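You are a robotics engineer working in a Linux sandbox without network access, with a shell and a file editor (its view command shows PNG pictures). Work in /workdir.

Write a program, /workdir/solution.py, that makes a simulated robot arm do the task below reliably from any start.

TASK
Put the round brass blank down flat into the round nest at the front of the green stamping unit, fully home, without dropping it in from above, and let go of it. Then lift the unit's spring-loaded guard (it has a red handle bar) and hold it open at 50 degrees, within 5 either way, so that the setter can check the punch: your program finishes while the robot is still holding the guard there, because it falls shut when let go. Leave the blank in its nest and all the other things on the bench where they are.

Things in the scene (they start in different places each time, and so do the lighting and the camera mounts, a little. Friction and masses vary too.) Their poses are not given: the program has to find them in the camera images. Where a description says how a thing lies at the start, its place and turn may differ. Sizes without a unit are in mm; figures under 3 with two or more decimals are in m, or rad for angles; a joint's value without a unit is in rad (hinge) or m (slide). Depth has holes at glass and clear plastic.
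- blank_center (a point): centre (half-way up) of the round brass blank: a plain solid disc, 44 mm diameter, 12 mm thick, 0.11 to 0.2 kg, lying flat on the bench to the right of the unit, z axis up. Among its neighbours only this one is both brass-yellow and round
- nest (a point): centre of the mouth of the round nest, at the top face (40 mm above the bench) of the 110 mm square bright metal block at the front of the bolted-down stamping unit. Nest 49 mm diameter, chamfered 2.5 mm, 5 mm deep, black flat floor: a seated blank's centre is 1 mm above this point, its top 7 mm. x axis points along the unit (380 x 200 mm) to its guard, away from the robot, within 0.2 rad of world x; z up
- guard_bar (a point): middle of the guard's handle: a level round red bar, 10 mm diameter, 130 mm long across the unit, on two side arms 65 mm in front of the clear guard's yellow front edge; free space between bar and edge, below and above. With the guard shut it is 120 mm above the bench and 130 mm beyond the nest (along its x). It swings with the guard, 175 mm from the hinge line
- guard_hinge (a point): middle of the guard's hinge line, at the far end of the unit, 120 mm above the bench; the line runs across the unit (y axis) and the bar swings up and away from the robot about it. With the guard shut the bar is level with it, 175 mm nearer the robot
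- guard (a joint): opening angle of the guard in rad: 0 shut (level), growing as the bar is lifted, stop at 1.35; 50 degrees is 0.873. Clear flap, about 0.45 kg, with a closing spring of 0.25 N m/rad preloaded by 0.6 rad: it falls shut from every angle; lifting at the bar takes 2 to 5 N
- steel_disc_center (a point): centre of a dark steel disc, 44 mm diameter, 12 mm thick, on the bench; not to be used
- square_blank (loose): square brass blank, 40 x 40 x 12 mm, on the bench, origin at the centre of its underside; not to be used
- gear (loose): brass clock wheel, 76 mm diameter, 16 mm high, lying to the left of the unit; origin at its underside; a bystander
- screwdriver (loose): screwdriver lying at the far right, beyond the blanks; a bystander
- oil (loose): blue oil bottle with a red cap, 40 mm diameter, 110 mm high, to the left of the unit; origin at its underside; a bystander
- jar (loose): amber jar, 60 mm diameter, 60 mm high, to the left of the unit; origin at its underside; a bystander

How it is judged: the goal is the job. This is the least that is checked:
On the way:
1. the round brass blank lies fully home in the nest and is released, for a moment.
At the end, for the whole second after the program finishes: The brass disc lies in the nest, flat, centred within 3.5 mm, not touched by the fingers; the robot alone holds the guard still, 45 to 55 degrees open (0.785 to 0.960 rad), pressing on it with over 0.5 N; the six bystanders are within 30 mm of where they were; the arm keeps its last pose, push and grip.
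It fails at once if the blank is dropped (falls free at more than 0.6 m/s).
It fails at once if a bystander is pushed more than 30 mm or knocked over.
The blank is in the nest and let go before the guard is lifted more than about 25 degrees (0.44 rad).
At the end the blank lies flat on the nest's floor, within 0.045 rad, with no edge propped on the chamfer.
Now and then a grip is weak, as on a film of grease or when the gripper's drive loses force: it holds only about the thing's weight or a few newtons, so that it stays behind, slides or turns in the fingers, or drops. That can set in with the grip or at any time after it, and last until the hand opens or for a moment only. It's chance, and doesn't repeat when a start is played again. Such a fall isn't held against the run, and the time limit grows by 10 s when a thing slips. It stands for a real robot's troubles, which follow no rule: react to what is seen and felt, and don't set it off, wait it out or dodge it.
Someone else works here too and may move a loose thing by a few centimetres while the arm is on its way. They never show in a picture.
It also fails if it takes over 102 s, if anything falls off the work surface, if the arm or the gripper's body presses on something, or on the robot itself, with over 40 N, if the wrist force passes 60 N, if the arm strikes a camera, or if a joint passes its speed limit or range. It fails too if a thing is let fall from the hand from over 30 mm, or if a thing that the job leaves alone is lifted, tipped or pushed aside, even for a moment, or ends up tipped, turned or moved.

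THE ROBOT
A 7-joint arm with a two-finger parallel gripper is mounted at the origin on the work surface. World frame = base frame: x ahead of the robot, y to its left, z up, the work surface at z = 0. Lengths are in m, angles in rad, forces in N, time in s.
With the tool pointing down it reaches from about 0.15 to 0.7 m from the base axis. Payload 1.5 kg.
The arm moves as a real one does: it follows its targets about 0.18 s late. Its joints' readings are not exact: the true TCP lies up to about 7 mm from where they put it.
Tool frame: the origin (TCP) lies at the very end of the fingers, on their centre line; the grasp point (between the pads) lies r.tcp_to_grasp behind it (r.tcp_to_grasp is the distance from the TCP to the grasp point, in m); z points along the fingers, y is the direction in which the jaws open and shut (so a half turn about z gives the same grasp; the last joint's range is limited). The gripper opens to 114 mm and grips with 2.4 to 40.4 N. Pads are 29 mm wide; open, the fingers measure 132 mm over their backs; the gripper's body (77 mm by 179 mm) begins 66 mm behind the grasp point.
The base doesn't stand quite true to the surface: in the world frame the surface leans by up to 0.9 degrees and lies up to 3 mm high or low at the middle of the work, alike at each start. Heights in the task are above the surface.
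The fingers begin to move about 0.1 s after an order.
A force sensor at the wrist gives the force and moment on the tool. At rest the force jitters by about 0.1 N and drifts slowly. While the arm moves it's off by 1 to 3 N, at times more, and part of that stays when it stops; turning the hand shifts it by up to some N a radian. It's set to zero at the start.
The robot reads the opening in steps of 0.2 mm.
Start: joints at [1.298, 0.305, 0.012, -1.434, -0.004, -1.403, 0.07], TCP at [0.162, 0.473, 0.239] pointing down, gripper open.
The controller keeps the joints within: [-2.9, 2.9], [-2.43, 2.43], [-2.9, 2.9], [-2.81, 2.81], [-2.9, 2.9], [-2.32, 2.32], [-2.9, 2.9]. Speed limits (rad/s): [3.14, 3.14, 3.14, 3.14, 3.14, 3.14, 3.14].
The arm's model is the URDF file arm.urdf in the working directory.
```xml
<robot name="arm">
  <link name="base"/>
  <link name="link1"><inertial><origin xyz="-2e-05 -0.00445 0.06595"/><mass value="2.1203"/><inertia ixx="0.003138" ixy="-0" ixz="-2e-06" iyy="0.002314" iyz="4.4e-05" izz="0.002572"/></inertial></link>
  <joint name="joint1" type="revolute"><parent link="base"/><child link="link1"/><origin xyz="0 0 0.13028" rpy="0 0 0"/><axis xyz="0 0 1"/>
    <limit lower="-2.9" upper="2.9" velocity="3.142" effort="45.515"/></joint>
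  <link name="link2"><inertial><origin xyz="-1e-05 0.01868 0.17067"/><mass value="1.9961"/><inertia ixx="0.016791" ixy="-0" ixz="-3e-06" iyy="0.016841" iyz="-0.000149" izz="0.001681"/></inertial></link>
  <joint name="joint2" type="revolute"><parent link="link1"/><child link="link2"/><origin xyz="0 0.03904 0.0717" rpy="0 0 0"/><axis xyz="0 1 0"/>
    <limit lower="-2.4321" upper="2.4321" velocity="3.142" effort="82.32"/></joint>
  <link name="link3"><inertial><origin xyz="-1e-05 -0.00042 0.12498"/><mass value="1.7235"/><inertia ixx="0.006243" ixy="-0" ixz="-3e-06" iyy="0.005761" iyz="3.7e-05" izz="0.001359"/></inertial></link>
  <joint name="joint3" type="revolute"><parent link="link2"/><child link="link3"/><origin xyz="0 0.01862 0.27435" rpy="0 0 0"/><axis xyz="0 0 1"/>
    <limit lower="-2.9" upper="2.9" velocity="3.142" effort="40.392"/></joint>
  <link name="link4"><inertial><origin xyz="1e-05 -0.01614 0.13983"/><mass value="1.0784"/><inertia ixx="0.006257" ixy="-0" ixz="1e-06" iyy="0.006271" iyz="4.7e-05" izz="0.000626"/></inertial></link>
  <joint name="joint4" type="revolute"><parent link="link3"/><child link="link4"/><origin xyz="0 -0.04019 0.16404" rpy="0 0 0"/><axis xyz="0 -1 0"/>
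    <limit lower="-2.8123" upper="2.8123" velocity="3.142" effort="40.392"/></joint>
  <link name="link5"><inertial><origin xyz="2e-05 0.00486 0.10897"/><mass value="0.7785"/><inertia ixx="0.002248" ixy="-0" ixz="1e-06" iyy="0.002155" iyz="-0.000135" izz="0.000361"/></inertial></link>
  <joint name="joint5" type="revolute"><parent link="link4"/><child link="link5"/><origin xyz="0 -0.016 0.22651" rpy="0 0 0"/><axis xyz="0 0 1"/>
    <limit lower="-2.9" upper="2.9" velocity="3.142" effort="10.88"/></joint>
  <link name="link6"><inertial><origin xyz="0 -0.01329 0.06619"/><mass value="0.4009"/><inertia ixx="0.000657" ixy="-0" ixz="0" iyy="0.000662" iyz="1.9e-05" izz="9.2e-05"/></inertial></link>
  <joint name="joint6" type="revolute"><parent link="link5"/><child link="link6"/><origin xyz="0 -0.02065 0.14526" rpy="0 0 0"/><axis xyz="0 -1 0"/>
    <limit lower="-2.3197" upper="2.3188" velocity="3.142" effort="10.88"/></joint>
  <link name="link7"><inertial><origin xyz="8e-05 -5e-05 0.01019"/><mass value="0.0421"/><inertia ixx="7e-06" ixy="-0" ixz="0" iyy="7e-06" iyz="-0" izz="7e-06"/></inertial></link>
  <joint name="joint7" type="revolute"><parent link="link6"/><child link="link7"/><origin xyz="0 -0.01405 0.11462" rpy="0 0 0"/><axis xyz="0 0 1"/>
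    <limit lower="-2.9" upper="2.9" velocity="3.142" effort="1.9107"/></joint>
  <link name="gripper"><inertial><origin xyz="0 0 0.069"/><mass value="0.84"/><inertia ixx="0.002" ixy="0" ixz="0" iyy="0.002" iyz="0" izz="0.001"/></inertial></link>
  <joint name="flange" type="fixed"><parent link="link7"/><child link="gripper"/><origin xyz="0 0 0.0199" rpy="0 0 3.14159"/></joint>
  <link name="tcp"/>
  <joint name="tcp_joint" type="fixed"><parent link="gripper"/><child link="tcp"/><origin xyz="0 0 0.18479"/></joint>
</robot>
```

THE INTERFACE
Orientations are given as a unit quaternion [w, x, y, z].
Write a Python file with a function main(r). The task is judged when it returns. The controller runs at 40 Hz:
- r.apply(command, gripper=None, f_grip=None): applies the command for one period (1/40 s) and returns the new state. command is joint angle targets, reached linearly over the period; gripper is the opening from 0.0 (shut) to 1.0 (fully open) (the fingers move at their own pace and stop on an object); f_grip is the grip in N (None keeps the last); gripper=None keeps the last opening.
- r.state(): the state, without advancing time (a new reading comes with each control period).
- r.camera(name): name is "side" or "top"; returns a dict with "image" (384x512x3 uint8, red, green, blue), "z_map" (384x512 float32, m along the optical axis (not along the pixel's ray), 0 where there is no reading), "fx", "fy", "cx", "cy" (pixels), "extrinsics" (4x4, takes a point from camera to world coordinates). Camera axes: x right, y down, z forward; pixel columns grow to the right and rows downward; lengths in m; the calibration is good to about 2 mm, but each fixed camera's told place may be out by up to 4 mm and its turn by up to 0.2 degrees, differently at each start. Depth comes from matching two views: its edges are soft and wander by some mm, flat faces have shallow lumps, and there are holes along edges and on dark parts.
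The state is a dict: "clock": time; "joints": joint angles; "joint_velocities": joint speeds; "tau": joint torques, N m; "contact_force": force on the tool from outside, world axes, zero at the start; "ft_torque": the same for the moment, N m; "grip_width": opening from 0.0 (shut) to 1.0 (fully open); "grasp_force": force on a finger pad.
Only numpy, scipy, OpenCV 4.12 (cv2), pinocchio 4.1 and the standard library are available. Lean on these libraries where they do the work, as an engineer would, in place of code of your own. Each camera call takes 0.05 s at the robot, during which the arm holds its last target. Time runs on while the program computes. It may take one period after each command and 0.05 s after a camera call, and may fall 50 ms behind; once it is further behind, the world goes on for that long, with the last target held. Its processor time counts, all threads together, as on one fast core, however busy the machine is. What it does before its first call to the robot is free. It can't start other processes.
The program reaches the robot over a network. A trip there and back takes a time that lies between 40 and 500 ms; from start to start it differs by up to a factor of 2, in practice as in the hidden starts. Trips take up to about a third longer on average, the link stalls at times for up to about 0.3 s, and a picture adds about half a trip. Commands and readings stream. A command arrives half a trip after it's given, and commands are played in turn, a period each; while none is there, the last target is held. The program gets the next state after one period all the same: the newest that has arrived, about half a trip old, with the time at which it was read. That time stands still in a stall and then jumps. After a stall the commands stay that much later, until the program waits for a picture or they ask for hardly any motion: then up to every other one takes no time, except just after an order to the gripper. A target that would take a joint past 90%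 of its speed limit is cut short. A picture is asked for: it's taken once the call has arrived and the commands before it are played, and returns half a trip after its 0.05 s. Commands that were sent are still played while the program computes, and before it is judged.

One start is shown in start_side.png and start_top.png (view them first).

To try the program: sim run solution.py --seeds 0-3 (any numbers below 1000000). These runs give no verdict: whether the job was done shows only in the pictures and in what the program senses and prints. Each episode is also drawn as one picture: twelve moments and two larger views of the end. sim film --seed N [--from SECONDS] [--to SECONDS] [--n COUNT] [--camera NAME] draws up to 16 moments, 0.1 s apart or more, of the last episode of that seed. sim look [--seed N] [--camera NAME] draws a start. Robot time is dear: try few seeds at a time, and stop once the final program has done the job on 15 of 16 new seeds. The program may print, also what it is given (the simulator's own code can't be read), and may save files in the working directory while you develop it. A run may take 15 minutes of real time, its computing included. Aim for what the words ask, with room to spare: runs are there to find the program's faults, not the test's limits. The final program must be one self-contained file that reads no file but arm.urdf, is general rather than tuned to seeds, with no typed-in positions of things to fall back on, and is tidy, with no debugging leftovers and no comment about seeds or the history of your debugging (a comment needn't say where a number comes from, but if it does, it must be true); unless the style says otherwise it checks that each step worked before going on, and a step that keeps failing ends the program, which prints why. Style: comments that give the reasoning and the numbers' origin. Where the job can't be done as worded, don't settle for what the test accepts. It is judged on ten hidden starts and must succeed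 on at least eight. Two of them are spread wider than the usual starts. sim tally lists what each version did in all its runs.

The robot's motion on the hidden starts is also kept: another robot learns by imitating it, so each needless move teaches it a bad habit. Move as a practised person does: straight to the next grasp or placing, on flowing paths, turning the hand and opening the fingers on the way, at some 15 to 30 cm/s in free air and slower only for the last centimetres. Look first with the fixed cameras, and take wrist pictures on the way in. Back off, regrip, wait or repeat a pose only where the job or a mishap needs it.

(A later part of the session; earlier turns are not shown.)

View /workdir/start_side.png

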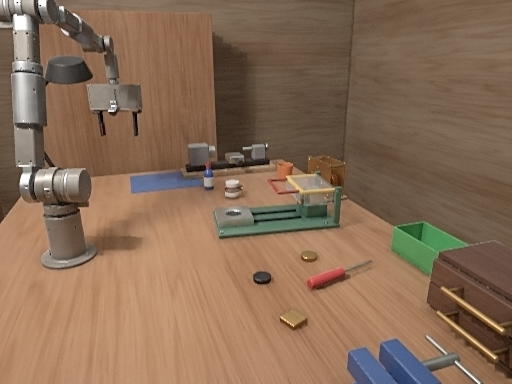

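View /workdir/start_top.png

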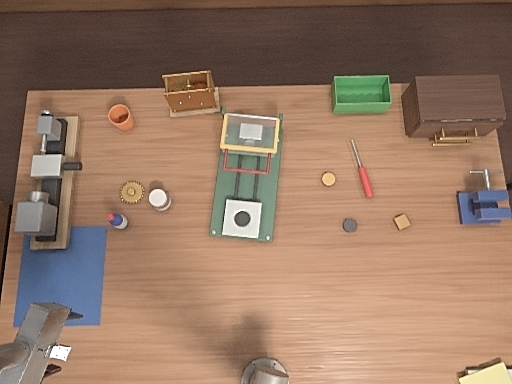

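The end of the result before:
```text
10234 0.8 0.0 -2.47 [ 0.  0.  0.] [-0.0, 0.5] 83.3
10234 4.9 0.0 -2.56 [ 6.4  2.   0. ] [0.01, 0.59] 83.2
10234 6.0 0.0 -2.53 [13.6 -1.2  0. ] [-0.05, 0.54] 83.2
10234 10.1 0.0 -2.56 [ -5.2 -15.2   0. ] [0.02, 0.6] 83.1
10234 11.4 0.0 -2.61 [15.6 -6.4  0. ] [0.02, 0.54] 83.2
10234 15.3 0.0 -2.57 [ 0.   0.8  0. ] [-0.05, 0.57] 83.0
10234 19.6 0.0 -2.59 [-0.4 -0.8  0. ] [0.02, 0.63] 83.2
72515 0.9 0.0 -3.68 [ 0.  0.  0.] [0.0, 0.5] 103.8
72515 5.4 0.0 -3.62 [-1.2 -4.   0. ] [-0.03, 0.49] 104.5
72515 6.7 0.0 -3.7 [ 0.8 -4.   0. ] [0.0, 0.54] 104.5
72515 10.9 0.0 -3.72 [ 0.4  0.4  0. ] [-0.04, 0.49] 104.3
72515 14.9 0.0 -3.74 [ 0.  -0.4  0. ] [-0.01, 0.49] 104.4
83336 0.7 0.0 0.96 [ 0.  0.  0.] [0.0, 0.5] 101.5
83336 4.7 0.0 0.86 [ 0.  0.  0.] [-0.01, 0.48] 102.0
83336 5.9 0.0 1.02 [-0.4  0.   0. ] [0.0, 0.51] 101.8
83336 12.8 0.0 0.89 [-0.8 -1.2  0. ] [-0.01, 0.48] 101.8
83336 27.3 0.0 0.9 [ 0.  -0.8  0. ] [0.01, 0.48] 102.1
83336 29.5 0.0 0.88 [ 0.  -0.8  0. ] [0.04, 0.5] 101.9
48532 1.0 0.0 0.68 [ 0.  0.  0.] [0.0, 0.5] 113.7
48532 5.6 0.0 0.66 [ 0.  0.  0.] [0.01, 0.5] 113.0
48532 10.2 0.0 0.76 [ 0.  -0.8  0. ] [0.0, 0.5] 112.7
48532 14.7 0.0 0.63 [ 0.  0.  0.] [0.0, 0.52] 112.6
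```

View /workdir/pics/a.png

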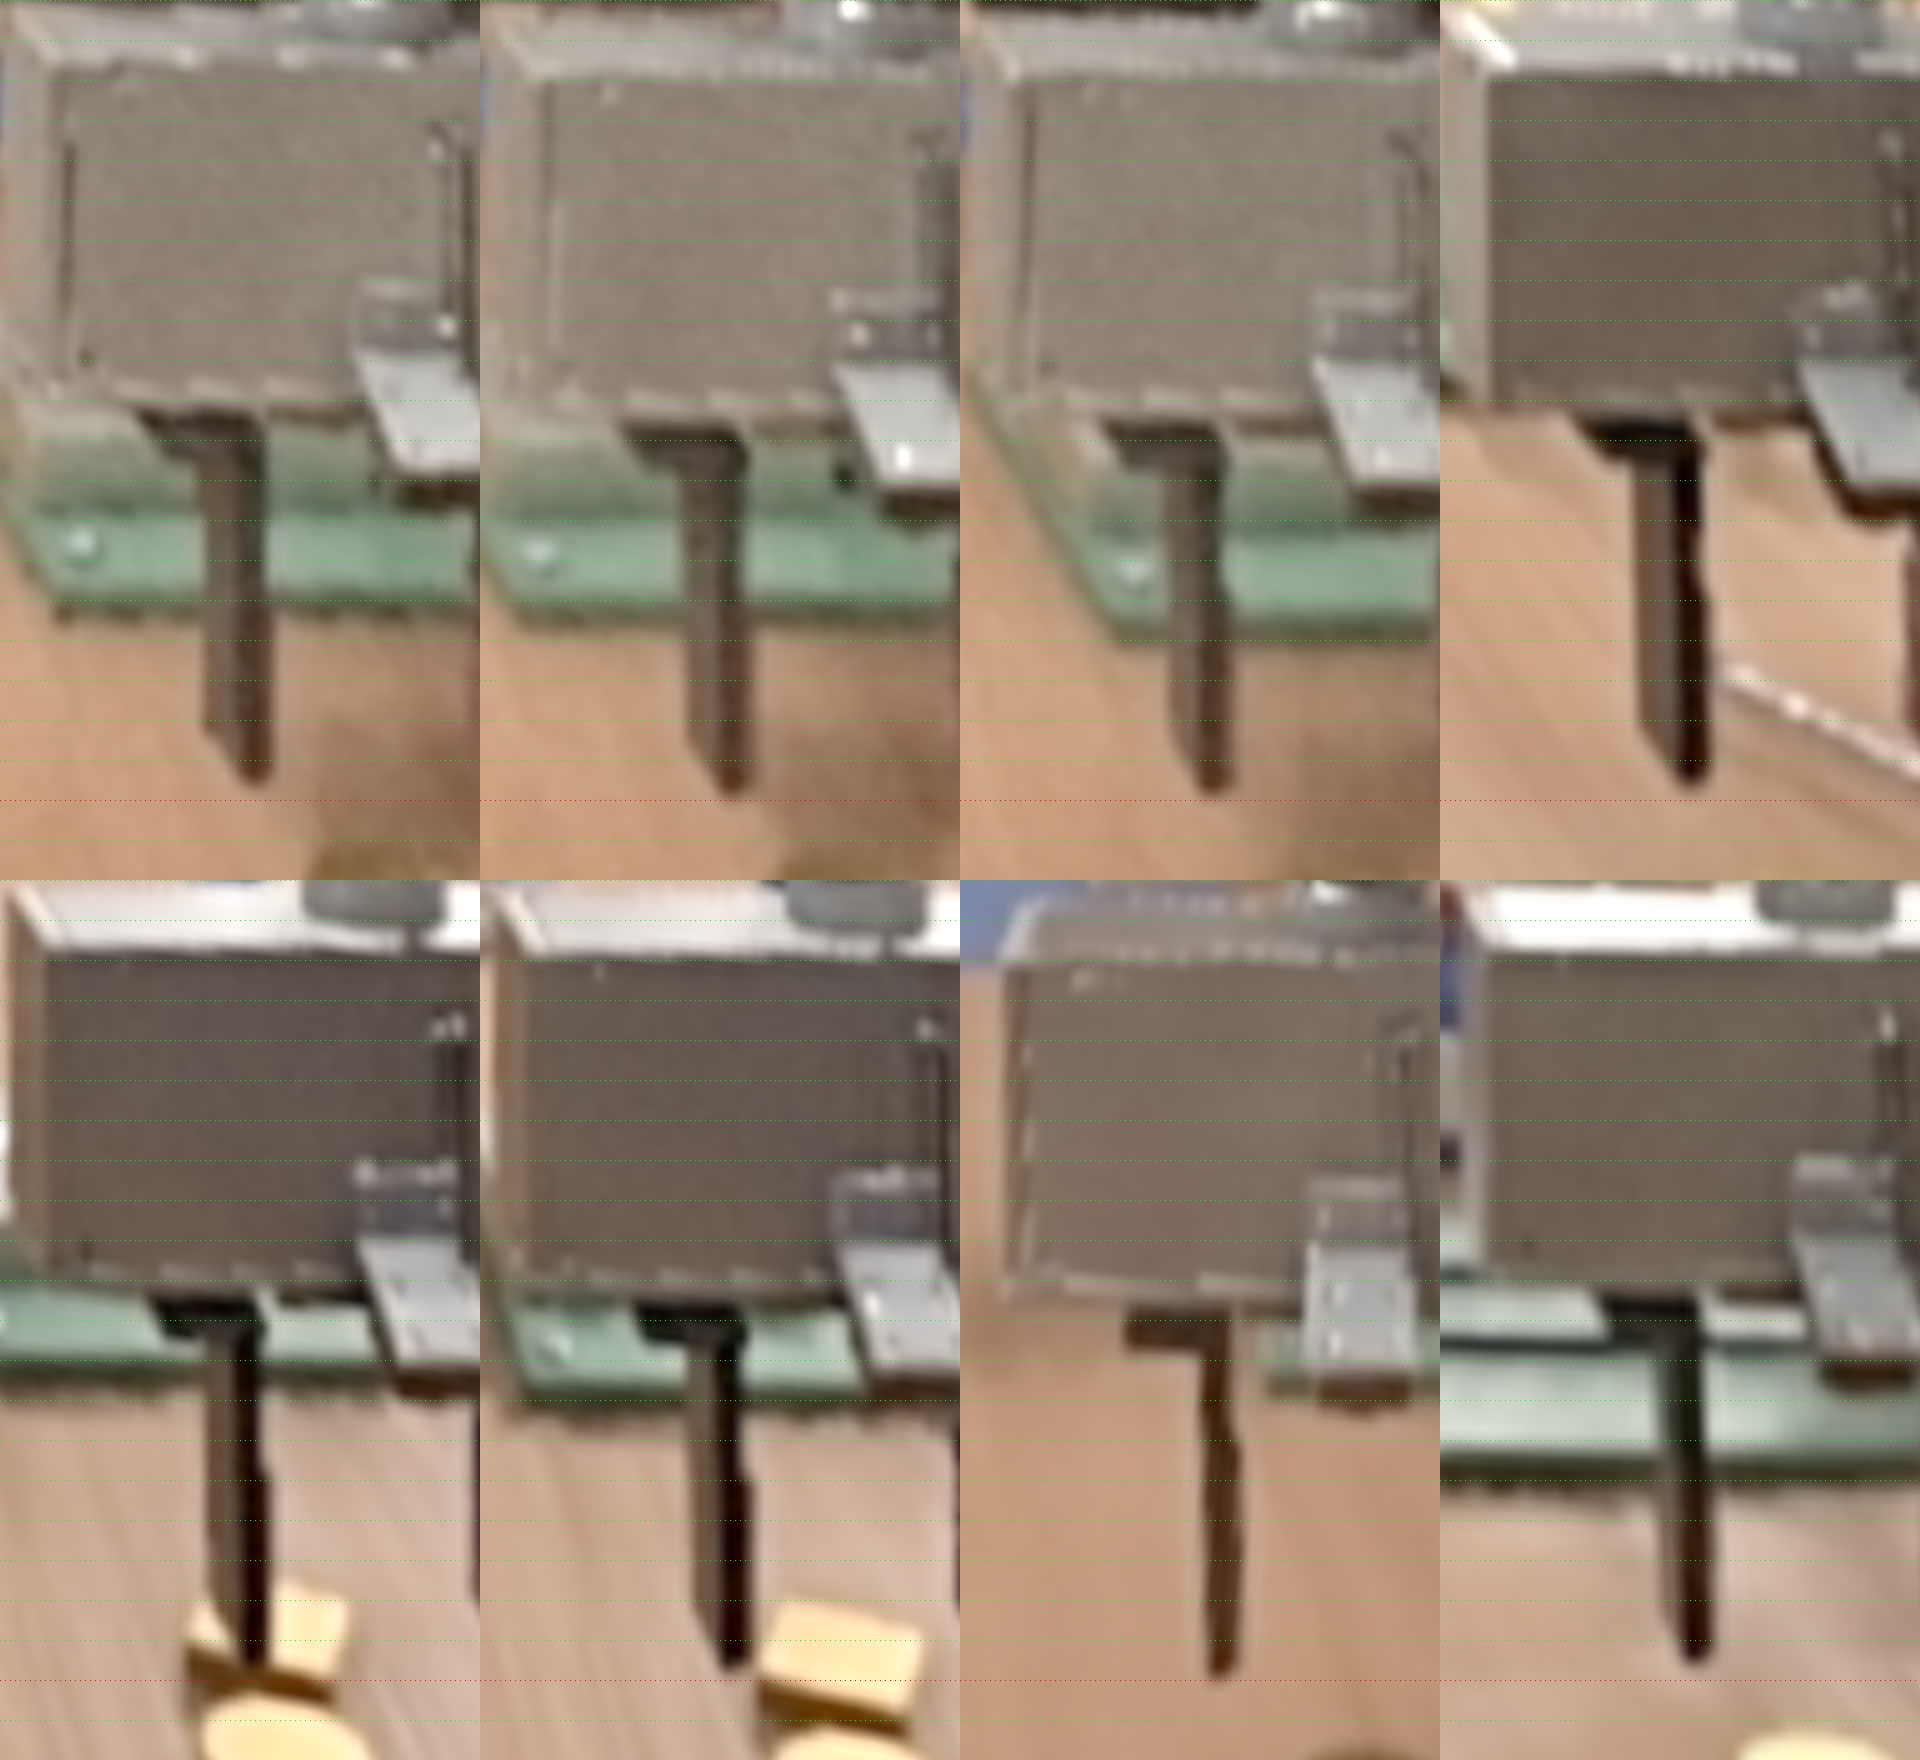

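```bash
cd /workdir; cat > dev/ed.py <<'E'
s=open('/workdir/solution.py').read()
def between(a,b,new):
    global s
    i=s.index(a);j=s.index(b,i);s=s[:i]+new+s[j:]
def rep(a,b):
    global s
    assert s.count(a)==1,(a,s.count(a));s=s.replace(a,b)
def save():open('/workdir/solution.py','w').write(s)
E
python3 - <<'E'
import sys;sys.path.insert(0,'dev');from ed import *
rep('''Fingertips 7 mm above its underside therefore stay
# 2 mm clear of the block and still have 5 mm of its side to hold.
GRIP_HEIGHT = 0.007''','''Fingertips 6.5 mm above its underside therefore stay
# 1.5 mm clear of the block and still have 5.5 mm of its side to hold.
GRIP_HEIGHT = 0.0065''')
rep("0.009, -0.0025]]","0.009, -0.001]]")
rep("pose, sunk=0.0):\n    \"\"\"The blank's upper rim and the near part of its foot;","pose):\n    \"\"\"The blank's upper rim and the near part of its lower rim;")
rep("arcs(BLANK_RADIUS, sunk,","arcs(BLANK_RADIUS, 0.0,")
rep(", sunk=0.0):\n    shift, score = view.align(disc_outline(view, pose, sunk)","):\n    shift, score = view.align(disc_outline(view, pose)")
rep('''def find_blank(top, unit):''','''def offset_in_nest(view, unit, height):
    """How far from the nest's middle the yellow on the grey block is centred, taken to lie at `height`.
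    (An outline would snap to the nest's own rim.)"""
    grid = np.dstack([*np.mgrid[-0.04:0.04:41j, -0.04:0.04:41j], np.zeros((41, 41))]) @ unit.rot.T
    colour = view.colour(view.project(unit.pos + grid + height * Z))
    yellow = (colour[..., 0] - colour[..., 2]) / (colour.sum(axis=-1) + 100)    # the 100 discounts dark gaps
    grey, brass = np.percentile(yellow, [40, 90])   # the blank covers nearly a quarter of the grid
    weight = np.clip((yellow - grey) / max(brass - grey, 1e-6), 0.3, 0.7) - 0.3
    return np.tensordot(weight, grid, 2) / max(weight.sum(), 1e-6)


def find_blank(top, unit):''')
rep('''        pose, as_disc = fit_disc(top, resting_pose(patch))
        squares = (square_outline(top, Pose(pose.pos, pose.rot @ turn(a * Z)))
                   for a in np.radians(np.arange(0, 90, 7.5)))
        as_square = max(top.align(square, 0.003, steps=(0.001,))[1] for square in squares)
        poses.append(pose)
        roundness.append(as_disc / as_square)
''','''        pose = resting_pose(patch)
        if np.linalg.norm((pose.pos - unit.pos)[:2]) < 0.020:   # at the nest, where only the blank is brought
            centre = unit.pos + offset_in_nest(top, unit, pose.pos[2] + BLANK_HEIGHT)
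            poses.append(Pose(centre + pose.pos[2] * Z - BLANK_HEIGHT * pose.rot[:, 2] * [1, 1, 0], pose.rot))
            roundness.append(np.inf)
            continue
        pose, as_disc = fit_disc(top, pose)
        squares = (square_outline(top, Pose(pose.pos, pose.rot @ turn(a * Z)))
                   for a in np.radians(np.arange(0, 90, 7.5)))
        poses.append(pose)
        roundness.append(as_disc / max(top.align(square, 0.003, steps=(0.001,))[1] for square in squares))
''')
rep('''    beside = (local[:, 2] > GRIP_HEIGHT - 0.001) & (np''','''    # Off the bench, the noisy depth of whatever bears the blank is among the points too.
    lowest = GRIP_HEIGHT + (-0.001 if blank.pos[2] < 0.002 else 0.007)
    beside = (local[:, 2] > lowest) & (np''')
rep('''        error += sight * np.median(gaps) / (sight @ side.rot[:, 2])
    return error
''','''        error += sight * np.median(gaps) / (sight @ side.rot[:, 2])

    # Height matters most. The housing's top face gives it a second time, from depth alone.
    x, y, z = to_local(hand, side.points[side.valid] - error).T
    above = HOUSING[0, 2] - z[(abs(x) < 0.012) & (abs(y) > 0.036) & (abs(y) < 0.080) & (abs(z - HOUSING[0, 2]) < 0.012)]
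    return error + (np.median(above) / 2 * Z if len(above) > 15 else 0.0)
''')
between("    def picture(self","\n\n# ---------------------------------------------------------------- the job",'''    def picture(self, name):
        """A picture, and the hand's pose when it was taken, provided the arm was coming to rest."""
        asked = self.states[-1]["clock"]
        shot = self.robot.camera(name)
        self.states.append(self.robot.state())
        # The call takes one and a half trips plus 0.05 s, and the reading that follows is half a trip
        # plus 0.05 s newer than the picture. Meanwhile the arm has closed in on its target.
        newer = min(0.05 + (self.states[-1]["clock"] - asked - 0.05) / 3, 0.25)
        behind = (self.states[-1]["joints"] - self.command) * np.exp(newer / SETTLING)
        return shot, self.kinematics(self.command + behind)
''')
rep("[self.arm.picture(name) for name","[self.arm.picture(name)[0] for name")
rep('View(self.arm.picture("top"), self','View(self.arm.picture("top")[0], self')
rep("TRIES = 4\n","SETTLING = 0.16             # s; time constant with which the joint readings close in on a held target\nTRIES = 4\n")
between("    def look(self)","    def survey",'''    def look(self):
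        shot, hand = self.arm.picture("side")
        self.side = View(shot, self.side.plane)
        return hand

    def measure_hand(self):
        arm = self.arm
        arm.wait(0.25)      # the arm trails its targets; by the picture it is within about 1 mm of rest
        arm.wait(1.0, lambda: np.linalg.norm(arm.hand.pos - arm.target.pos) < 0.006)
        hand = self.look()
        arm.error = arm.error + hand_error(self.side, hand, arm.opening)

''')
rep('''        pose, _ = fit_disc(self.side, self.blank)       # height and lean as seen from above
        return pose if self.sees_blank(pose) else None
''','''        return self.blank if self.sees_blank(self.blank) else None      # as it was seen from above
''')
between("    def blank_is_seated","    def jaw_rotation",'''    def blank_is_seated(self):
        """Seated, it is within 2.5 mm of the middle. The side camera looks along y at a low angle,
        so it judges y loosely, but a blank that rides 5 mm too high seems 12 mm farther off."""
        off = abs(offset_in_nest(self.side, self.unit, (BLOCK_TOP + NEST_FLOOR + BLANK_HEIGHT) / 2))
        return off[0] < 0.005 and off[1] < 0.008 and self.sees_blank(Pose(self.floor, np.eye(3)))

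''')
rep('''            if near(expected.pos, self.blank.pos):
                break
            print("the blank has moved: going after it")
''','''            # A small shift is made good on the way down; after a large one a finger may have hidden its rim.
            if np.linalg.norm(self.blank.pos - expected.pos) < 0.035 and rot[:, 1] @ arm.target.rot[:, 1] > 0.94:
                break
            print("things have moved: lining up again")
''')
rep("self.blank.pos + 0.028 * up","self.blank.pos + 0.035 * up")
rep("radius=0.012, until=blocked","radius=0.015, until=blocked")
rep('''has shifted in the pads."""''','''has shifted in the pads.
        Returns whether it was plainly the floor."""''')
rep('''            if height() < 0.0018:       # twice the scatter of the measured heights
                return
''','''            if height() < 0.0018:       # much lower than expected, it may be the fingertips on the block
                return height() > -0.0018
''')
rep("< 0.0005):\n                return\n","< 0.0005):\n                return False\n")
rep('''        print("the floor was not felt: letting go, to look")\n''','''        return False\n''')
between("        self.let_go()       # by now","            self.look()",'''        on_bench = self.blank is not None and self.blank.pos[2] < 0.002
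        if arm.opening > BLANK_RADIUS:      # whatever may be between the fingers stays down there
            self.let_go()
        if here[2] < LOOK_HEIGHT - 0.010:
            arm.follow([[*here[:2], LOOK_HEIGHT]])
        self.let_go()       # by now a fallen blank has come to rest, too
        if on_bench:
''')
rep('''                    self.seat(self.carry(self.pick()))
                    self.release()
''','''                    plainly_home = self.seat(self.carry(self.pick()))
                    self.release()
                    if not plainly_home:
                        raise Mishap("the floor was not plainly felt")
''')
save()
r=open('dev/rec.py').read()
r=r.replace("(S.fit_disc(j.side,S.Pose(j.unit.pos+S.NEST_FLOOR*S.Z,np.eye(3)),.014,.005)[0].pos-j.unit.pos)[:2]*1e3","S.offset_in_nest(j.side,j.unit,.0435)[:2]*1e3").replace("lambda j,o:((j.arm.hand.pos-j._home)","lambda j,o:(o,(j.arm.hand.pos-j._home)")
open('dev/rec.py','w').write(r)
E
cat > dev/t4.py <<'E'
import sys,pickle,glob;sys.path.insert(0,'.');from solution import *
np.set_printoptions(precision=1,suppress=True,linewidth=200)
for f in sorted(glob.glob('data/r_*.pkl')):
    d=pickle.load(open(f,'rb'));pl=View(d['pics'][1][1]).plane;u=Pose(*d['unit']);t0=View(d['pics'][0][1]);ut=find_unit(t0)
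    g=[i for n,i in d['marks'] if n=='blank_is_seated']
    if g:
        p=[p for p in d['pics'] if p[3]<=g[0]][-1];v=View(p[1],pl)
        print(f,offset_in_nest(v,u,.0435)*1e3,[(find_blank(View(p[1],t0.plane),ut)[0].pos-ut.pos)*1e3 for p in d['pics'][2:] if p[0]=='top'][:3])
for f in sorted(glob.glob('data/r_*.pkl')):
    d=pickle.load(open(f,'rb'));pl=View(d['pics'][1][1]).plane;o=[]
    for nm,i0 in d['marks']:
        if nm=='measure_hand':
            n,c,s,i=[p for p in d['pics'] if p[3]>i0][0]
            class R:
                k=0
                def state(_):_.k+=1;return d['log'][i-1][2] if _.k==1 else s
                def camera(_,n):return c
            a=Arm(R());a.base=Pose(*d['base']);a.command=d['log'][i-1][0];_,h=a.picture('side');o.append(hand_error(View(c,pl),h,a.opening)*1e3)
    print(f,*o)
E
python3 dev/t4.py
```

```text
data/r_03195.pkl [-1.5 -1.9  0. ] []
data/r_10234.pkl [-2.2 -5.2  0. ] [array([-0.8, -1.2, 34.8]), array([-0.9, -1.3, 35.4]), array([-0.8, -1.2, 34.5])]
data/r_48532.pkl [-0.8 -0.2  0. ] [array([-1.5,  1.1, 34.2]), array([-1.5,  1.1, 34.2]), array([-1.5,  1.1, 33.7])]
data/r_72515.pkl [-1.3 -3.4  0. ] [array([-0.8,  0.8, 34.8]), array([-0.6,  0.8, 33.8]), array([-0.6,  0.8, 33.7])]
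data/r_75746.pkl [-0.7 -5.   0. ] [array([-1.2,  0.1, 35.6]), array([-1.1,  0.2, 35.3]), array([-1.1,  0.2, 35.6])]
data/r_77766.pkl [-0.   4.5  0. ] [array([-1.6, -0.1, 36.2]), array([-1.5, -0. , 35.7])]
data/r_83336.pkl [-2.6 -4.7  0. ] []
data/r_83782.pkl [-1.5 -1.4  0. ] []
data/r_03195.pkl [ 0.2  2.6 -1.6] [-2.8  2.3 -0.5]
data/r_10234.pkl [-0.8  1.6 -0.4] [-0.1  1.  -1. ] [-0.5 -0.2 -0.1] [-2.9  2.1 -0.1]
data/r_22614.pkl [ 0.2  1.7 -4.6] [-1.3  1.7 -3.9]
data/r_48532.pkl [-0.7  4.8 -0.4] [-4.6  5.3  0.2]
data/r_72515.pkl [3.5 6.1 0.1] [4.6 6.6 0.1] [ 1.   7.5 -0.9]
data/r_75746.pkl [-1.3  5.1  0.3] [-5.3  5.6  0.8]
data/r_77766.pkl [-0.1  9.8  0.3] [-1.1  8.8 -0.2]
data/r_83336.pkl [3.7 4.9 2. ] [3.4 4.  2.4] [1.8 4.7 2.1]
data/r_83782.pkl [ 0.7  3.5 -2.7] [-2.4  3.9 -1.6]
```

```bash
cd /workdir; python3 - <<'E'
import sys;sys.path.insert(0,'dev');from ed import *
rep("(BLOCK_TOP + NEST_FLOOR + BLANK_HEIGHT) / 2))","BLOCK_TOP + 0.003))  # middle of what stands proud")
rep("off[1] < 0.008","off[1] < 0.010")
save()
E
sed -i 's/.0435/.043/' dev/rec.py; sim run dev/rec.py --seeds 3,8,9,10,11,12
```

```text
seed 3: ran (18.52 s, 0.13 s of it while the program computed)
  peaks (forces smoothed over 0.04 s; joint_speed as a share of its limit): {'wrist_N': 6.26, 'joint_speed': 0.37}; upsets: ['blank was moved 25 mm at 3.9 s']
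  printed:
      1.0 survey [ 433.8 -301.6    0. ] unit [424.3  28.    0. ] 0.05 1
      5.6 measure_hand [3.2 5.3 0.9]
      7.3 pick [-0.1  0.   6.7] yaw 0.05 w 42.7 F 30.0
     10.1 measure_hand [ 1.   6.4 -0.2]
     11.6 seat True [ 0.  -0.  -0.5] gf 30.0
     14.6 blank_is_seated True [-0.6 -3.1] F [-1.  -0.1 -0.5] w 9.6
     16.9 lift_guard kin 51.9 F [-3.  -0.5 -3.7] w 9.8 15.0
    done: blank in the nest, guard held at 50.0 degrees
    rec 72515
seed 8: ran (17.47 s, 0.13 s of it while the program computed)
  peaks (forces smoothed over 0.04 s; joint_speed as a share of its limit): {'wrist_N': 9.27, 'joint_speed': 0.36}; upsets: ['blank was moved 16 mm at 4.0 s']
  printed:
      0.9 survey [ 440.5 -168.     0. ] unit [436.9 114.3   0. ] 0.12 1
      5.1 measure_hand [-0.1  1.4 -1.2]
      6.7 pick [ 0.  -0.   6.7] yaw 0.1 w 42.5 F 30.0
      9.3 measure_hand [-2.5  1.3 -0.3]
     10.5 seat True [ 0.3 -1.   1. ] gf 30.0
     13.7 blank_is_seated True [-1.9 -5.2] F [2.  0.6 0.7] w 9.6
     15.9 lift_guard kin 51.8 F [-4.6 -1.9 -0.4] w 9.6 15.0
    done: blank in the nest, guard held at 50.5 degrees
    rec 10234
seed 9: ran (35.13 s, 0.12 s of it while the program computed)
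  peaks (forces smoothed over 0.04 s; joint_speed as a share of its limit): {'wrist_N': 16.94, 'joint_speed': 0.38}; upsets: ['blank was moved 22 mm at 3.9 s']
  printed:
      0.8 survey [ 401.7 -225.3    0. ] unit [420.2  53.6   0. ] 0.11 1
      5.0 measure_hand [-2.4  6.7  0.8]
      6.7 pick [ 0.2 -0.   6.7] yaw 0.1 w 42.7 F 30.0
      9.2 measure_hand [-5.6  7.1  0.1]
     11.0 seat False [ 0.2  0.  -0.5] gf 30.0
    mishap: the floor was not plainly felt
     13.9 survey [418.4  54.2  34.6] unit [420.2  53.6   0. ] 0.11 1
    mishap: the bar is not held (fingers 9.6 mm apart)
    mishap: the bar is not held (fingers 9.6 mm apart)
    mishap: the bar is not held (fingers 9.6 mm apart)
    mishap: the bar is not held (fingers 9.6 mm apart)
    stopped: the guard could not be held open
    rec 45904
seed 10: ran (18.4 s, 0.05 s of it while the program computed)
  peaks (forces smoothed over 0.04 s; joint_speed as a share of its limit): {'wrist_N': 7.24, 'joint_speed': 0.28}
  printed:
      0.8 survey [ 622.4 -291.9    0. ] unit [478.   99.3   0. ] -0.11 1
      5.5 measure_hand [ 1.5  8.3 -0.8]
      7.2 pick [-0.5 -0.   6.8] yaw -0.1 w 42.7 F 30.0
     10.2 measure_hand [-1.6  9.2  1.1]
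     11.6 seat True [ 0.4 -1.3  0.5] gf 30.0
     14.6 blank_is_seated True [1.2 3.5] F [ 2.8 -0.6 -1.5] w 9.8
     16.8 lift_guard kin 49.0 F [-4.8 -1.4 -1.1] w 10.1 15.0
    done: blank in the nest, guard held at 48.5 degrees
    rec 72852
seed 11: ran (18.98 s, 0.14 s of it while the program computed)
  peaks (forces smoothed over 0.04 s; joint_speed as a share of its limit): {'wrist_N': 21.82, 'joint_speed': 0.38}
  printed:
      0.7 survey [ 390.9 -459.2    0. ] unit [403.4 135.8   0. ] -0.19 1
      5.8 measure_hand [1.  3.3 1.2]
      7.3 pick [-0.3  0.   6.8] yaw -0.2 w 42.7 F 30.0
     10.9 measure_hand [-4.2  6.6  1.7]
     12.4 seat True [ 1.3  0.6 -0.5] gf 30.0
     15.3 blank_is_seated True [ 0.8 -0.6] F [-0.5  0.1  0.1] w 9.6
     17.4 lift_guard kin 51.6 F [-6.  -0.8 -0.5] w 9.6 15.0
    done: blank in the nest, guard held at 51.5 degrees
    rec 34455
seed 12: ran (21.12 s, 0.06 s of it while the program computed)
  peaks (forces smoothed over 0.04 s; joint_speed as a share of its limit): {'wrist_N': 6.2, 'joint_speed': 0.32}
  printed:
      0.8 survey [ 446.9 -301.5    0. ] unit [374.  211.2   0. ] -0.13 1
      5.3 measure_hand [-1.2  4.3  0.5]
      6.8 pick [-0.1  0.   6.7] yaw -0.15 w 42.7 F 30.0
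     10.0 measure_hand [-7.2  4.7  0.5]
     11.8 seat False [ 0.1  0.8 -0.5] gf 30.0
    mishap: the floor was not plainly felt
     14.7 survey [374.3 208.8  34.6] unit [374.  211.2   0. ] -0.13 1
     19.6 lift_guard kin 51.9 F [-4.7 -1.2 -1.3] w 9.6 15.0
    done: blank in the nest, guard held at 50.5 degrees
    rec 05530
seed 3 drawn, picture: /workdir/pics/film_39_3.png
seed 8 drawn, picture: /workdir/pics/film_39_8.png
seed 9 drawn, picture: /workdir/pics/film_39_9.png
seed 10 drawn, picture: /workdir/pics/film_39_10.png
seed 11 drawn, picture: /workdir/pics/film_39_11.png
seed 12 drawn, picture: /workdir/pics/film_39_12.png
6 run
```

```bash
cd /workdir; python3 dev/tr.py 45904 9.2 11.1 3; echo; python3 dev/tr.py 05530 10 11.9 3; echo; python3 dev/tr.py 34455 7.3 13.3 5;  cat > dev/g.py <<'E'
import sys,pickle,glob;sys.path.insert(0,'.');from solution import *
import solution
ims=[]
for f in sorted(glob.glob('data/r_*.pkl')):
    d=pickle.load(open(f,'rb'));pl=View(d['pics'][1][1]).plane;u=Pose(*d['unit'])
    g=[i for n,i in d['marks'] if n=='lift_guard']
    if not g:continue
    p=[p for p in d['pics'] if p[3]>g[0]]
    if not p:continue
    p=p[0] if f[7:12]=='45904' else p[-1];v=View(p[1],pl);a=guard_angle(v,u);an=np.radians(np.arange(0,77,.5));sc=v.contrast(to_bench(u,[guard_outline(a) for a in an]))
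    print(f,round(np.degrees(a),1),sc.max().round(1),sc[80:120].max().round(1),sc[:70].max().round(1))
    uv=v.project(to_bench(u,HINGE+[-.06,0,.06])).astype(int);sz=40;k=5
    im=cv2.resize(v.image[uv[1]-sz:uv[1]+sz,uv[0]-sz:uv[0]+sz,::-1],None,fx=k,fy=k,interpolation=cv2.INTER_CUBIC)
    for q in v.project(to_bench(u,guard_outline(a))).reshape(-1,2):
        x,y=((q-uv+sz+.5)*k).astype(int);im[y:y+2,x:x+2]=(0,255,0)
    ims.append(im)
while len(ims)%5:ims.append(0*ims[0])
cv2.imwrite('pics/a.png',np.vstack([np.hstack(ims[i:i+5]) for i in range(0,len(ims),5)]))
E
python3 dev/g.py
```

View /workdir/pics/a.png

```text
9.28    1.6   -7.2   55.8 |    1.8   -7.4   56.0 |   -0.1    0.2   -1.7 |    1.1    2.2   -1.7 | 42.7 30.0 seat
9.30    1.7   -7.2   55.6 |    1.8   -7.4   56.0 |   -0.2    0.2   -1.8 |   -0.2    1.8   -0.8 | 42.7 30.0
9.38    2.7   -7.4   53.7 |    1.7   -7.3   56.0 |   -0.1    0.4   -1.9 |   -0.3    2.3   -1.1 | 42.7 30.0
9.44    4.2   -7.7   50.6 |    1.7   -7.3   55.9 |   -0.2    0.1   -1.9 |   -0.4    1.5   -1.2 | 42.7 30.0
9.53    4.7   -7.8   48.5 |    1.7   -7.2   55.9 |   -0.1    0.2   -1.8 |   -3.2    0.6   -0.2 | 42.7 30.0
9.57    4.8   -7.9   47.5 |    1.7   -7.2   55.9 |   -0.0    0.1   -1.7 |   -0.7    2.1    0.0 | 42.7 30.0
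9.62    4.8   -7.9   46.6 |    1.6   -7.2   55.8 |   -0.2    0.3   -1.7 |   -0.3    1.3   -0.8 | 42.7 30.0
9.72    4.8   -7.9   45.7 |    1.7   -7.3   54.9 |   -0.4    0.2   -1.4 |    0.8    2.4   -1.1 | 42.7 30.0
9.81    4.8   -7.9   44.8 |    2.0   -7.5   52.8 |   -0.1   -0.2   -1.6 |   -0.7    2.3   -0.3 | 42.7 30.0
9.88    4.8   -7.9   43.9 |    2.4   -7.7   50.4 |    0.1   -0.3   -1.4 |   -0.7    1.4   -0.1 | 42.7 30.0
9.93    4.8   -7.9   43.0 |    2.7   -7.9   49.1 |   -0.2   -0.0   -1.7 |    0.4    2.1   -1.8 | 42.7 30.0
10.00    4.8   -7.9   42.1 |    3.0   -8.0   47.8 |   -0.2    0.6   -2.1 |   -1.3    1.9   -0.2 | 42.7 30.0
10.13    4.8   -7.9   41.2 |    3.6   -8.2   46.0 |   -0.3    0.3   -1.7 |   -0.2    2.3   -0.9 | 42.7 30.0
10.19    4.8   -7.9   40.4 |    3.8   -8.1   45.4 |   -0.1    0.2   -1.8 |   -0.4    2.0   -1.5 | 42.7 30.0
10.26    4.8   -7.9   40.1 |    3.9   -8.2   44.9 |    0.0    0.2    0.5 |    1.2    5.4   -0.3 | 42.7 30.0
10.36    4.8   -7.9   40.7 |    3.9   -8.4   44.4 |    0.1    0.3    1.4 |    3.3    1.9   -0.5 | 42.7 30.0
10.43    4.8   -7.9   41.7 |    4.6   -8.3   43.3 |    0.1    0.2   -2.2 |    2.8    2.6   -0.4 | 42.7 30.0
10.51    4.8   -7.9   41.9 |    5.4   -8.4   42.5 |   -0.4    0.3   -1.9 |   -1.8   -0.2   -1.1 | 42.7 30.0
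10.57    4.8   -7.9   41.9 |    5.7   -8.3   41.9 |   -0.2    0.6   -2.1 |   -0.4    0.3   -1.2 | 42.7 30.0
10.64    4.8   -7.9   41.9 |    5.9   -8.2   41.4 |    0.0    0.2   -2.4 |    0.9    1.2    0.3 | 42.7 30.0
10.72    4.8   -7.9   41.9 |    5.9   -8.0   41.0 |    0.1    0.1   -2.1 |   -0.2    1.8    0.3 | 42.7 30.0
10.78    4.8   -7.9   41.9 |    5.8   -7.9   41.0 |   -0.3    0.1   -1.9 |    2.3    4.0    0.3 | 42.7 30.0
10.88    4.8   -7.9   41.9 |    5.6   -7.9   41.1 |    0.1    0.0   -1.6 |    0.2    0.9   -1.4 | 42.7 30.0
10.93    4.8   -7.9   41.9 |    5.2   -7.8   41.1 |   -0.2   -0.0   -1.7 |    0.3    1.1   -0.9 | 42.7 30.0
11.01    4.8   -7.9   41.9 |    5.0   -7.9   41.1 |   -0.1    0.3   -1.9 |   -1.6    0.8    1.2 | 42.7 30.0 release
11.03    4.8   -7.9   41.7 |    5.0   -7.9   41.1 |   -0.0    0.3   -1.8 |    0.2    0.7    0.2 | 42.7 30.0
11.09    4.8   -7.9   41.2 |    4.9   -7.9   41.1 |   -0.1    0.3   -1.7 |   -1.6    2.0   -0.5 | 42.7 30.0

10.07    1.8   -4.0   56.1 |    2.0   -4.2   56.3 |   -0.3   -0.2   -1.3 |    0.3    3.4    0.9 | 42.7 30.0 seat
10.11    2.2   -3.9   55.6 |    1.9   -4.2   56.3 |   -0.3   -0.0   -1.3 |   -0.6    1.4   -1.2 | 42.7 30.0
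10.16    4.1   -3.8   53.5 |    1.9   -4.2   56.3 |   -0.2    0.2   -1.2 |   -0.7    3.1   -0.4 | 42.7 30.0
10.24    6.5   -3.7   50.7 |    1.9   -4.2   56.2 |   -0.1    0.0   -1.3 |    0.0    1.4    0.2 | 42.7 30.0
10.34    7.6   -3.6   48.4 |    2.0   -4.3   56.2 |   -0.2    0.1   -1.2 |    0.3    2.4    0.4 | 42.7 30.0
10.38    7.7   -3.6   47.3 |    2.1   -4.4   56.2 |   -0.2    0.0   -1.0 |   -0.6    1.6    0.4 | 42.7 30.0
10.47    7.7   -3.6   46.4 |    2.5   -4.5   55.5 |   -0.2   -0.1   -1.0 |   -0.2    1.6    0.1 | 42.7 30.0
10.56    7.7   -3.6   45.5 |    3.6   -4.3   54.0 |   -0.1   -0.0   -0.6 |    0.7    2.5   -0.3 | 42.7 30.0
10.63    7.7   -3.6   44.6 |    5.1   -4.1   52.1 |   -0.5   -0.4   -1.3 |    0.8    2.6    0.4 | 42.7 30.0
10.72    7.7   -3.6   43.7 |    7.0   -3.8   49.8 |   -0.6   -0.6   -0.7 |   -0.0    2.9   -0.9 | 42.7 30.0
10.78    7.7   -3.6   42.8 |    7.9   -4.2   48.5 |   -0.0   -0.4   -1.2 |   -0.4    1.5    1.4 | 42.7 30.0
10.86    7.7   -3.6   41.9 |    8.2   -4.5   47.2 |   -0.1   -0.0   -1.0 |   -0.6    1.7    0.4 | 42.7 30.0
10.93    7.7   -3.6   41.0 |    8.0   -4.0   46.2 |   -0.4    0.1   -1.3 |    0.4    2.0    0.0 | 42.7 30.0
11.01    7.7   -3.6   40.1 |    8.0   -3.8   45.3 |    0.1   -0.0   -1.0 |    0.3    0.4    0.2 | 42.7 30.0
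11.07    7.7   -3.6   39.7 |    8.0   -3.6   44.9 |   -0.4    0.4    1.6 |    0.0    1.0    0.1 | 42.7 30.0
11.12    7.7   -3.6   40.3 |    8.0   -3.5   44.6 |   -0.5   -0.1    3.1 |   -2.0   -0.7    1.9 | 42.7 30.0
11.22    7.7   -3.6   41.6 |    8.0   -3.3   44.2 |   -0.5   -0.3    5.5 |   -6.6   -5.4    1.4 | 42.7 30.0
11.31    7.7   -3.6   41.9 |    7.7   -2.3   42.6 |   -0.5    0.3   -2.7 |   -0.2   -1.3    0.9 | 42.7 30.0
11.38    7.7   -3.6   41.9 |    7.9   -1.5   41.5 |   -0.9    0.5   -1.2 |   -0.3    2.8    0.8 | 42.7 30.0
11.47    7.7   -3.6   41.9 |    8.4   -1.3   40.7 |   -0.3   -0.1   -1.0 |    2.9    5.1    1.2 | 42.7 30.0
11.53    7.7   -3.6   41.9 |    8.3   -1.7   40.6 |   -0.4    0.1   -0.9 |    3.5    5.4    1.1 | 42.7 30.0
11.59    7.7   -3.6   41.9 |    8.0   -2.2   40.7 |   -0.4    0.2   -0.5 |    2.6    5.0   -0.2 | 42.7 30.0
11.68    7.7   -3.6   41.9 |    7.6   -2.8   40.7 |   -0.6    0.7   -1.2 |    6.4    7.5   -0.0 | 42.7 30.0
11.76    7.7   -3.6   41.9 |    7.7   -2.8   40.7 |   -0.5    0.5   -1.3 |    0.4    3.8    0.5 | 42.7 30.0
11.80    7.7   -3.6   41.8 |    7.7   -2.8   40.7 |   -0.6    0.7   -1.2 |    7.8    8.3   -0.9 | 42.7 30.0 release
11.90    7.7   -3.6   41.2 |    7.4   -3.0   40.7 |   -0.3    0.9   -1.2 |   11.9    7.1    1.6 | 42.7 30.0

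7.35  101.8 -594.6    5.5 |  101.7 -594.3    5.6 |   -0.4    0.4    0.7 |    6.2   11.9   -1.9 | 42.7 30.0 carry
7.38  101.8 -594.6    5.8 |  101.7 -594.4    5.6 |   -0.3    0.5    0.7 |    7.8   11.9    0.0 | 42.7 30.0
7.50  101.8 -594.6   14.1 |  101.8 -594.6    5.6 |   -0.3    0.4    1.2 |    8.3   12.5   -1.7 | 42.7 30.0
7.60  101.7 -594.2   34.8 |  101.8 -594.6    5.6 |   -0.4    0.2    1.4 |    9.3   12.3    0.0 | 42.7 30.0
7.74   99.7 -582.7   63.8 |  101.8 -594.6    5.6 |    0.2    0.2    1.9 |    4.8    5.7   -2.0 | 42.7 30.0
7.88   94.3 -551.4   76.6 |   99.3 -592.4    8.0 |   -0.5   -0.9   -2.2 |    1.1    2.2   -0.6 | 42.7 30.0
8.00   88.4 -516.9   76.8 |   98.6 -591.9   26.7 |   -0.1    1.0   -0.8 |   -0.2    2.4   -0.1 | 42.7 30.0
8.12   82.4 -482.5   76.8 |   95.6 -587.9   54.1 |   -0.7   -1.5   -1.3 |  -16.6   14.1   -2.7 | 42.7 30.0
8.24   76.5 -448.0   76.8 |   95.6 -562.4   69.5 |    0.4    0.1   -0.7 |   15.4   -8.2    0.1 | 42.7 30.0
8.38   70.5 -413.5   76.8 |   91.6 -525.1   74.2 |   -0.7   -2.0   -0.8 |    0.7    0.4    0.4 | 42.7 30.0
8.49   64.6 -379.0   76.8 |   86.9 -492.6   75.4 |    1.1   -1.0   -2.2 |    1.4    1.5    1.9 | 42.7 30.0
8.58   58.6 -344.5   76.8 |   82.6 -467.2   75.7 |   -0.3   -0.5   -2.9 |    1.2    1.5    0.6 | 42.7 30.0
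8.74   52.6 -310.0   76.8 |   74.3 -424.7   76.2 |   -0.6    0.4   -1.4 |   -2.5    5.9   -0.5 | 42.7 30.0
8.87   46.7 -275.5   76.8 |   68.5 -390.2   76.4 |    2.1   -0.4   -0.0 |    1.5    2.6   -0.1 | 42.7 30.0
9.00   40.7 -241.0   76.8 |   62.1 -354.3   76.5 |    0.8   -0.7   -1.1 |   -0.4    2.6    0.3 | 42.7 30.0
9.12   34.8 -206.5   76.8 |   56.5 -320.7   76.6 |   -0.7   -2.9   -1.4 |    0.9    1.8   -0.4 | 42.7 30.0
9.24   28.8 -172.0   76.8 |   51.2 -288.5   76.7 |    0.3   -1.6   -0.9 |   -1.1    1.2    1.1 | 42.7 30.0
9.38   22.9 -137.6   76.8 |   45.0 -251.6   76.8 |   -0.8    0.6   -3.2 |    1.3    2.5   -0.2 | 42.7 30.0
9.50   16.9 -103.1   76.8 |   39.2 -217.1   76.8 |    2.0    0.6   -3.4 |   -0.6    1.9    0.0 | 42.7 30.0
9.62   11.0  -68.6   76.8 |   34.1 -186.8   76.8 |   -1.0   -0.6   -1.6 |    0.3    2.4    0.1 | 42.7 30.0
9.73    5.2  -34.9   76.0 |   29.3 -159.7   76.9 |   -0.1    0.3   -2.1 |    0.9    3.5   -0.9 | 42.7 30.0
9.87    1.0  -10.6   68.9 |   23.3 -123.9   76.8 |    0.1    0.5   -0.0 |    2.3    3.2   -0.9 | 42.7 30.0
10.00   -0.3   -3.3   58.2 |   15.3  -87.4   77.1 |    0.4    1.2   -1.5 |    0.8    3.6    0.8 | 42.7 30.0
10.12   -0.3   -3.1   55.6 |    8.7  -55.8   77.0 |    1.6    0.5   -0.4 |   -0.0    0.9   -0.4 | 42.7 30.0
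10.14   -0.3   -3.1   55.6 |    7.8  -48.8   76.6 |    0.9    1.6   -0.3 |    3.9    4.7   -0.6 | 42.7 30.0 measure_hand
10.24   -0.3   -3.1   55.6 |    5.2  -25.8   73.1 |    1.7    1.1   -1.5 |   11.1    1.4   -1.1 | 42.7 30.0
10.36   -0.3   -3.1   55.6 |    1.3  -10.1   65.0 |   -0.3    0.4   -2.1 |    9.2    6.1   -1.1 | 42.7 30.0
10.89   -0.3   -3.1   55.5 |   -0.1   -3.4   55.7 |   -0.0   -0.3   -1.4 |   -0.3   -0.1    0.6 | 42.7 30.0 seat
10.93   -0.2   -3.2   55.4 |   -0.2   -3.3   55.7 |    0.1   -0.2   -1.4 |   -0.5    0.8   -0.7 | 42.7 30.0
11.03    2.5   -4.2   51.8 |   -0.2   -3.2   55.6 |    0.2   -0.1   -1.2 |   -0.5    1.0   -0.7 | 42.7 30.0
11.18    5.2   -5.3   47.5 |   -0.3   -3.1   55.6 |   -0.0   -0.1   -1.3 |    1.1    0.4   -0.7 | 42.7 30.0
11.27    5.4   -5.4   45.7 |   -0.1   -3.2   55.3 |    0.2   -0.2   -1.4 |    0.5    3.0    0.4 | 42.7 30.0
11.43    5.4   -5.4   44.2 |    1.9   -3.8   52.7 |   -1.0   -0.5   -1.5 |    0.9    1.9   -1.7 | 42.7 30.0
11.53    5.4   -5.4   42.7 |    3.9   -4.8   49.8 |   -0.4   -0.0   -1.8 |    2.3    0.5   -1.5 | 42.7 30.0
11.67    5.4   -5.4   41.2 |    5.8   -6.9   46.7 |    0.1   -0.3   -1.7 |    2.2    2.4   -1.7 | 42.7 30.0
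11.80    5.4   -5.4   39.7 |    5.9   -6.2   44.8 |    0.4   -0.1   -1.0 |    2.2    2.8    0.2 | 42.7 30.0
11.90    5.4   -5.4   38.6 |    5.9   -5.7   43.7 |   -0.1   -0.1   -1.1 |   -0.9    1.0   -1.1 | 42.7 30.0
12.01    5.4   -5.4   38.6 |    6.0   -5.2   42.6 |    0.1    0.3   -1.0 |   -0.3    0.8   -0.5 | 42.7 30.0
12.17    5.4   -5.4   38.6 |    6.3   -4.7   40.9 |   -0.2    0.2   -1.2 |    0.6    0.4   -0.6 | 42.7 30.0
12.30    5.4   -5.4   38.6 |    6.5   -4.5   39.8 |   -0.0   -0.2   -1.5 |    1.8    3.3    0.0 | 42.7 30.0
12.41    5.4   -5.4   38.6 |    6.5   -4.5   39.6 |    0.0    0.0    0.4 |    3.0    6.5   -1.2 | 42.7 30.0
12.46    5.4   -5.4   38.6 |    6.5   -4.5   39.6 |    0.0    0.0    0.5 |    2.9    5.0   -0.9 | 42.7 30.0 release
12.55    5.4   -5.4   39.2 |    6.5   -4.5   39.6 |   -0.0    0.2    2.1 |    4.6    7.8   -0.2 | 42.7 30.0
12.65    5.4   -5.4   39.6 |    6.5   -4.5   39.5 |   -0.0    0.2    3.3 |    6.1    8.5    0.6 | 42.7 30.0
12.79    5.4   -5.4   39.6 |    6.5   -4.5   39.5 |    0.2    0.2    4.9 |    4.0    7.4   -0.8 | 42.7 30.0
12.92    5.4   -5.4   39.6 |    6.5   -4.5   39.5 |    0.4    0.4    4.2 |   10.0    1.0    0.4 | 42.7 30.0
13.04    5.4   -5.4   39.7 |    4.4   -5.6   39.3 |    0.3   -0.8    1.4 |   -1.6    2.0   -0.2 | 48.1 0.0 reach_bar
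13.11    5.4   -5.4   45.1 |    1.5   -5.7   39.5 |   -5.1   -2.6    8.1 |  -37.5   43.4    0.8 | 55.0 2.3
13.30    5.4   -5.4   62.6 |   -0.9   -5.7   39.7 |   -8.8   -1.4   18.9 |  -11.7  117.8    0.7 | 59.9 9.2
data/r_03195.pkl 51.5 4.3 4.3 2.3
data/r_05530.pkl 50.5 5.9 5.9 2.1
data/r_10234.pkl 50.5 3.5 3.5 1.8
data/r_34455.pkl 51.5 4.9 4.9 1.9
data/r_45904.pkl 30.5 5.8 4.7 5.8
data/r_72515.pkl 50.0 5.8 5.8 3.9
data/r_72852.pkl 48.5 3.7 3.7 3.0
data/r_77766.pkl 51.0 4.4 4.4 1.9
data/r_83336.pkl 47.5 4.9 4.9 3.5
data/r_83782.pkl 48.5 4.0 4.0 1.7
```

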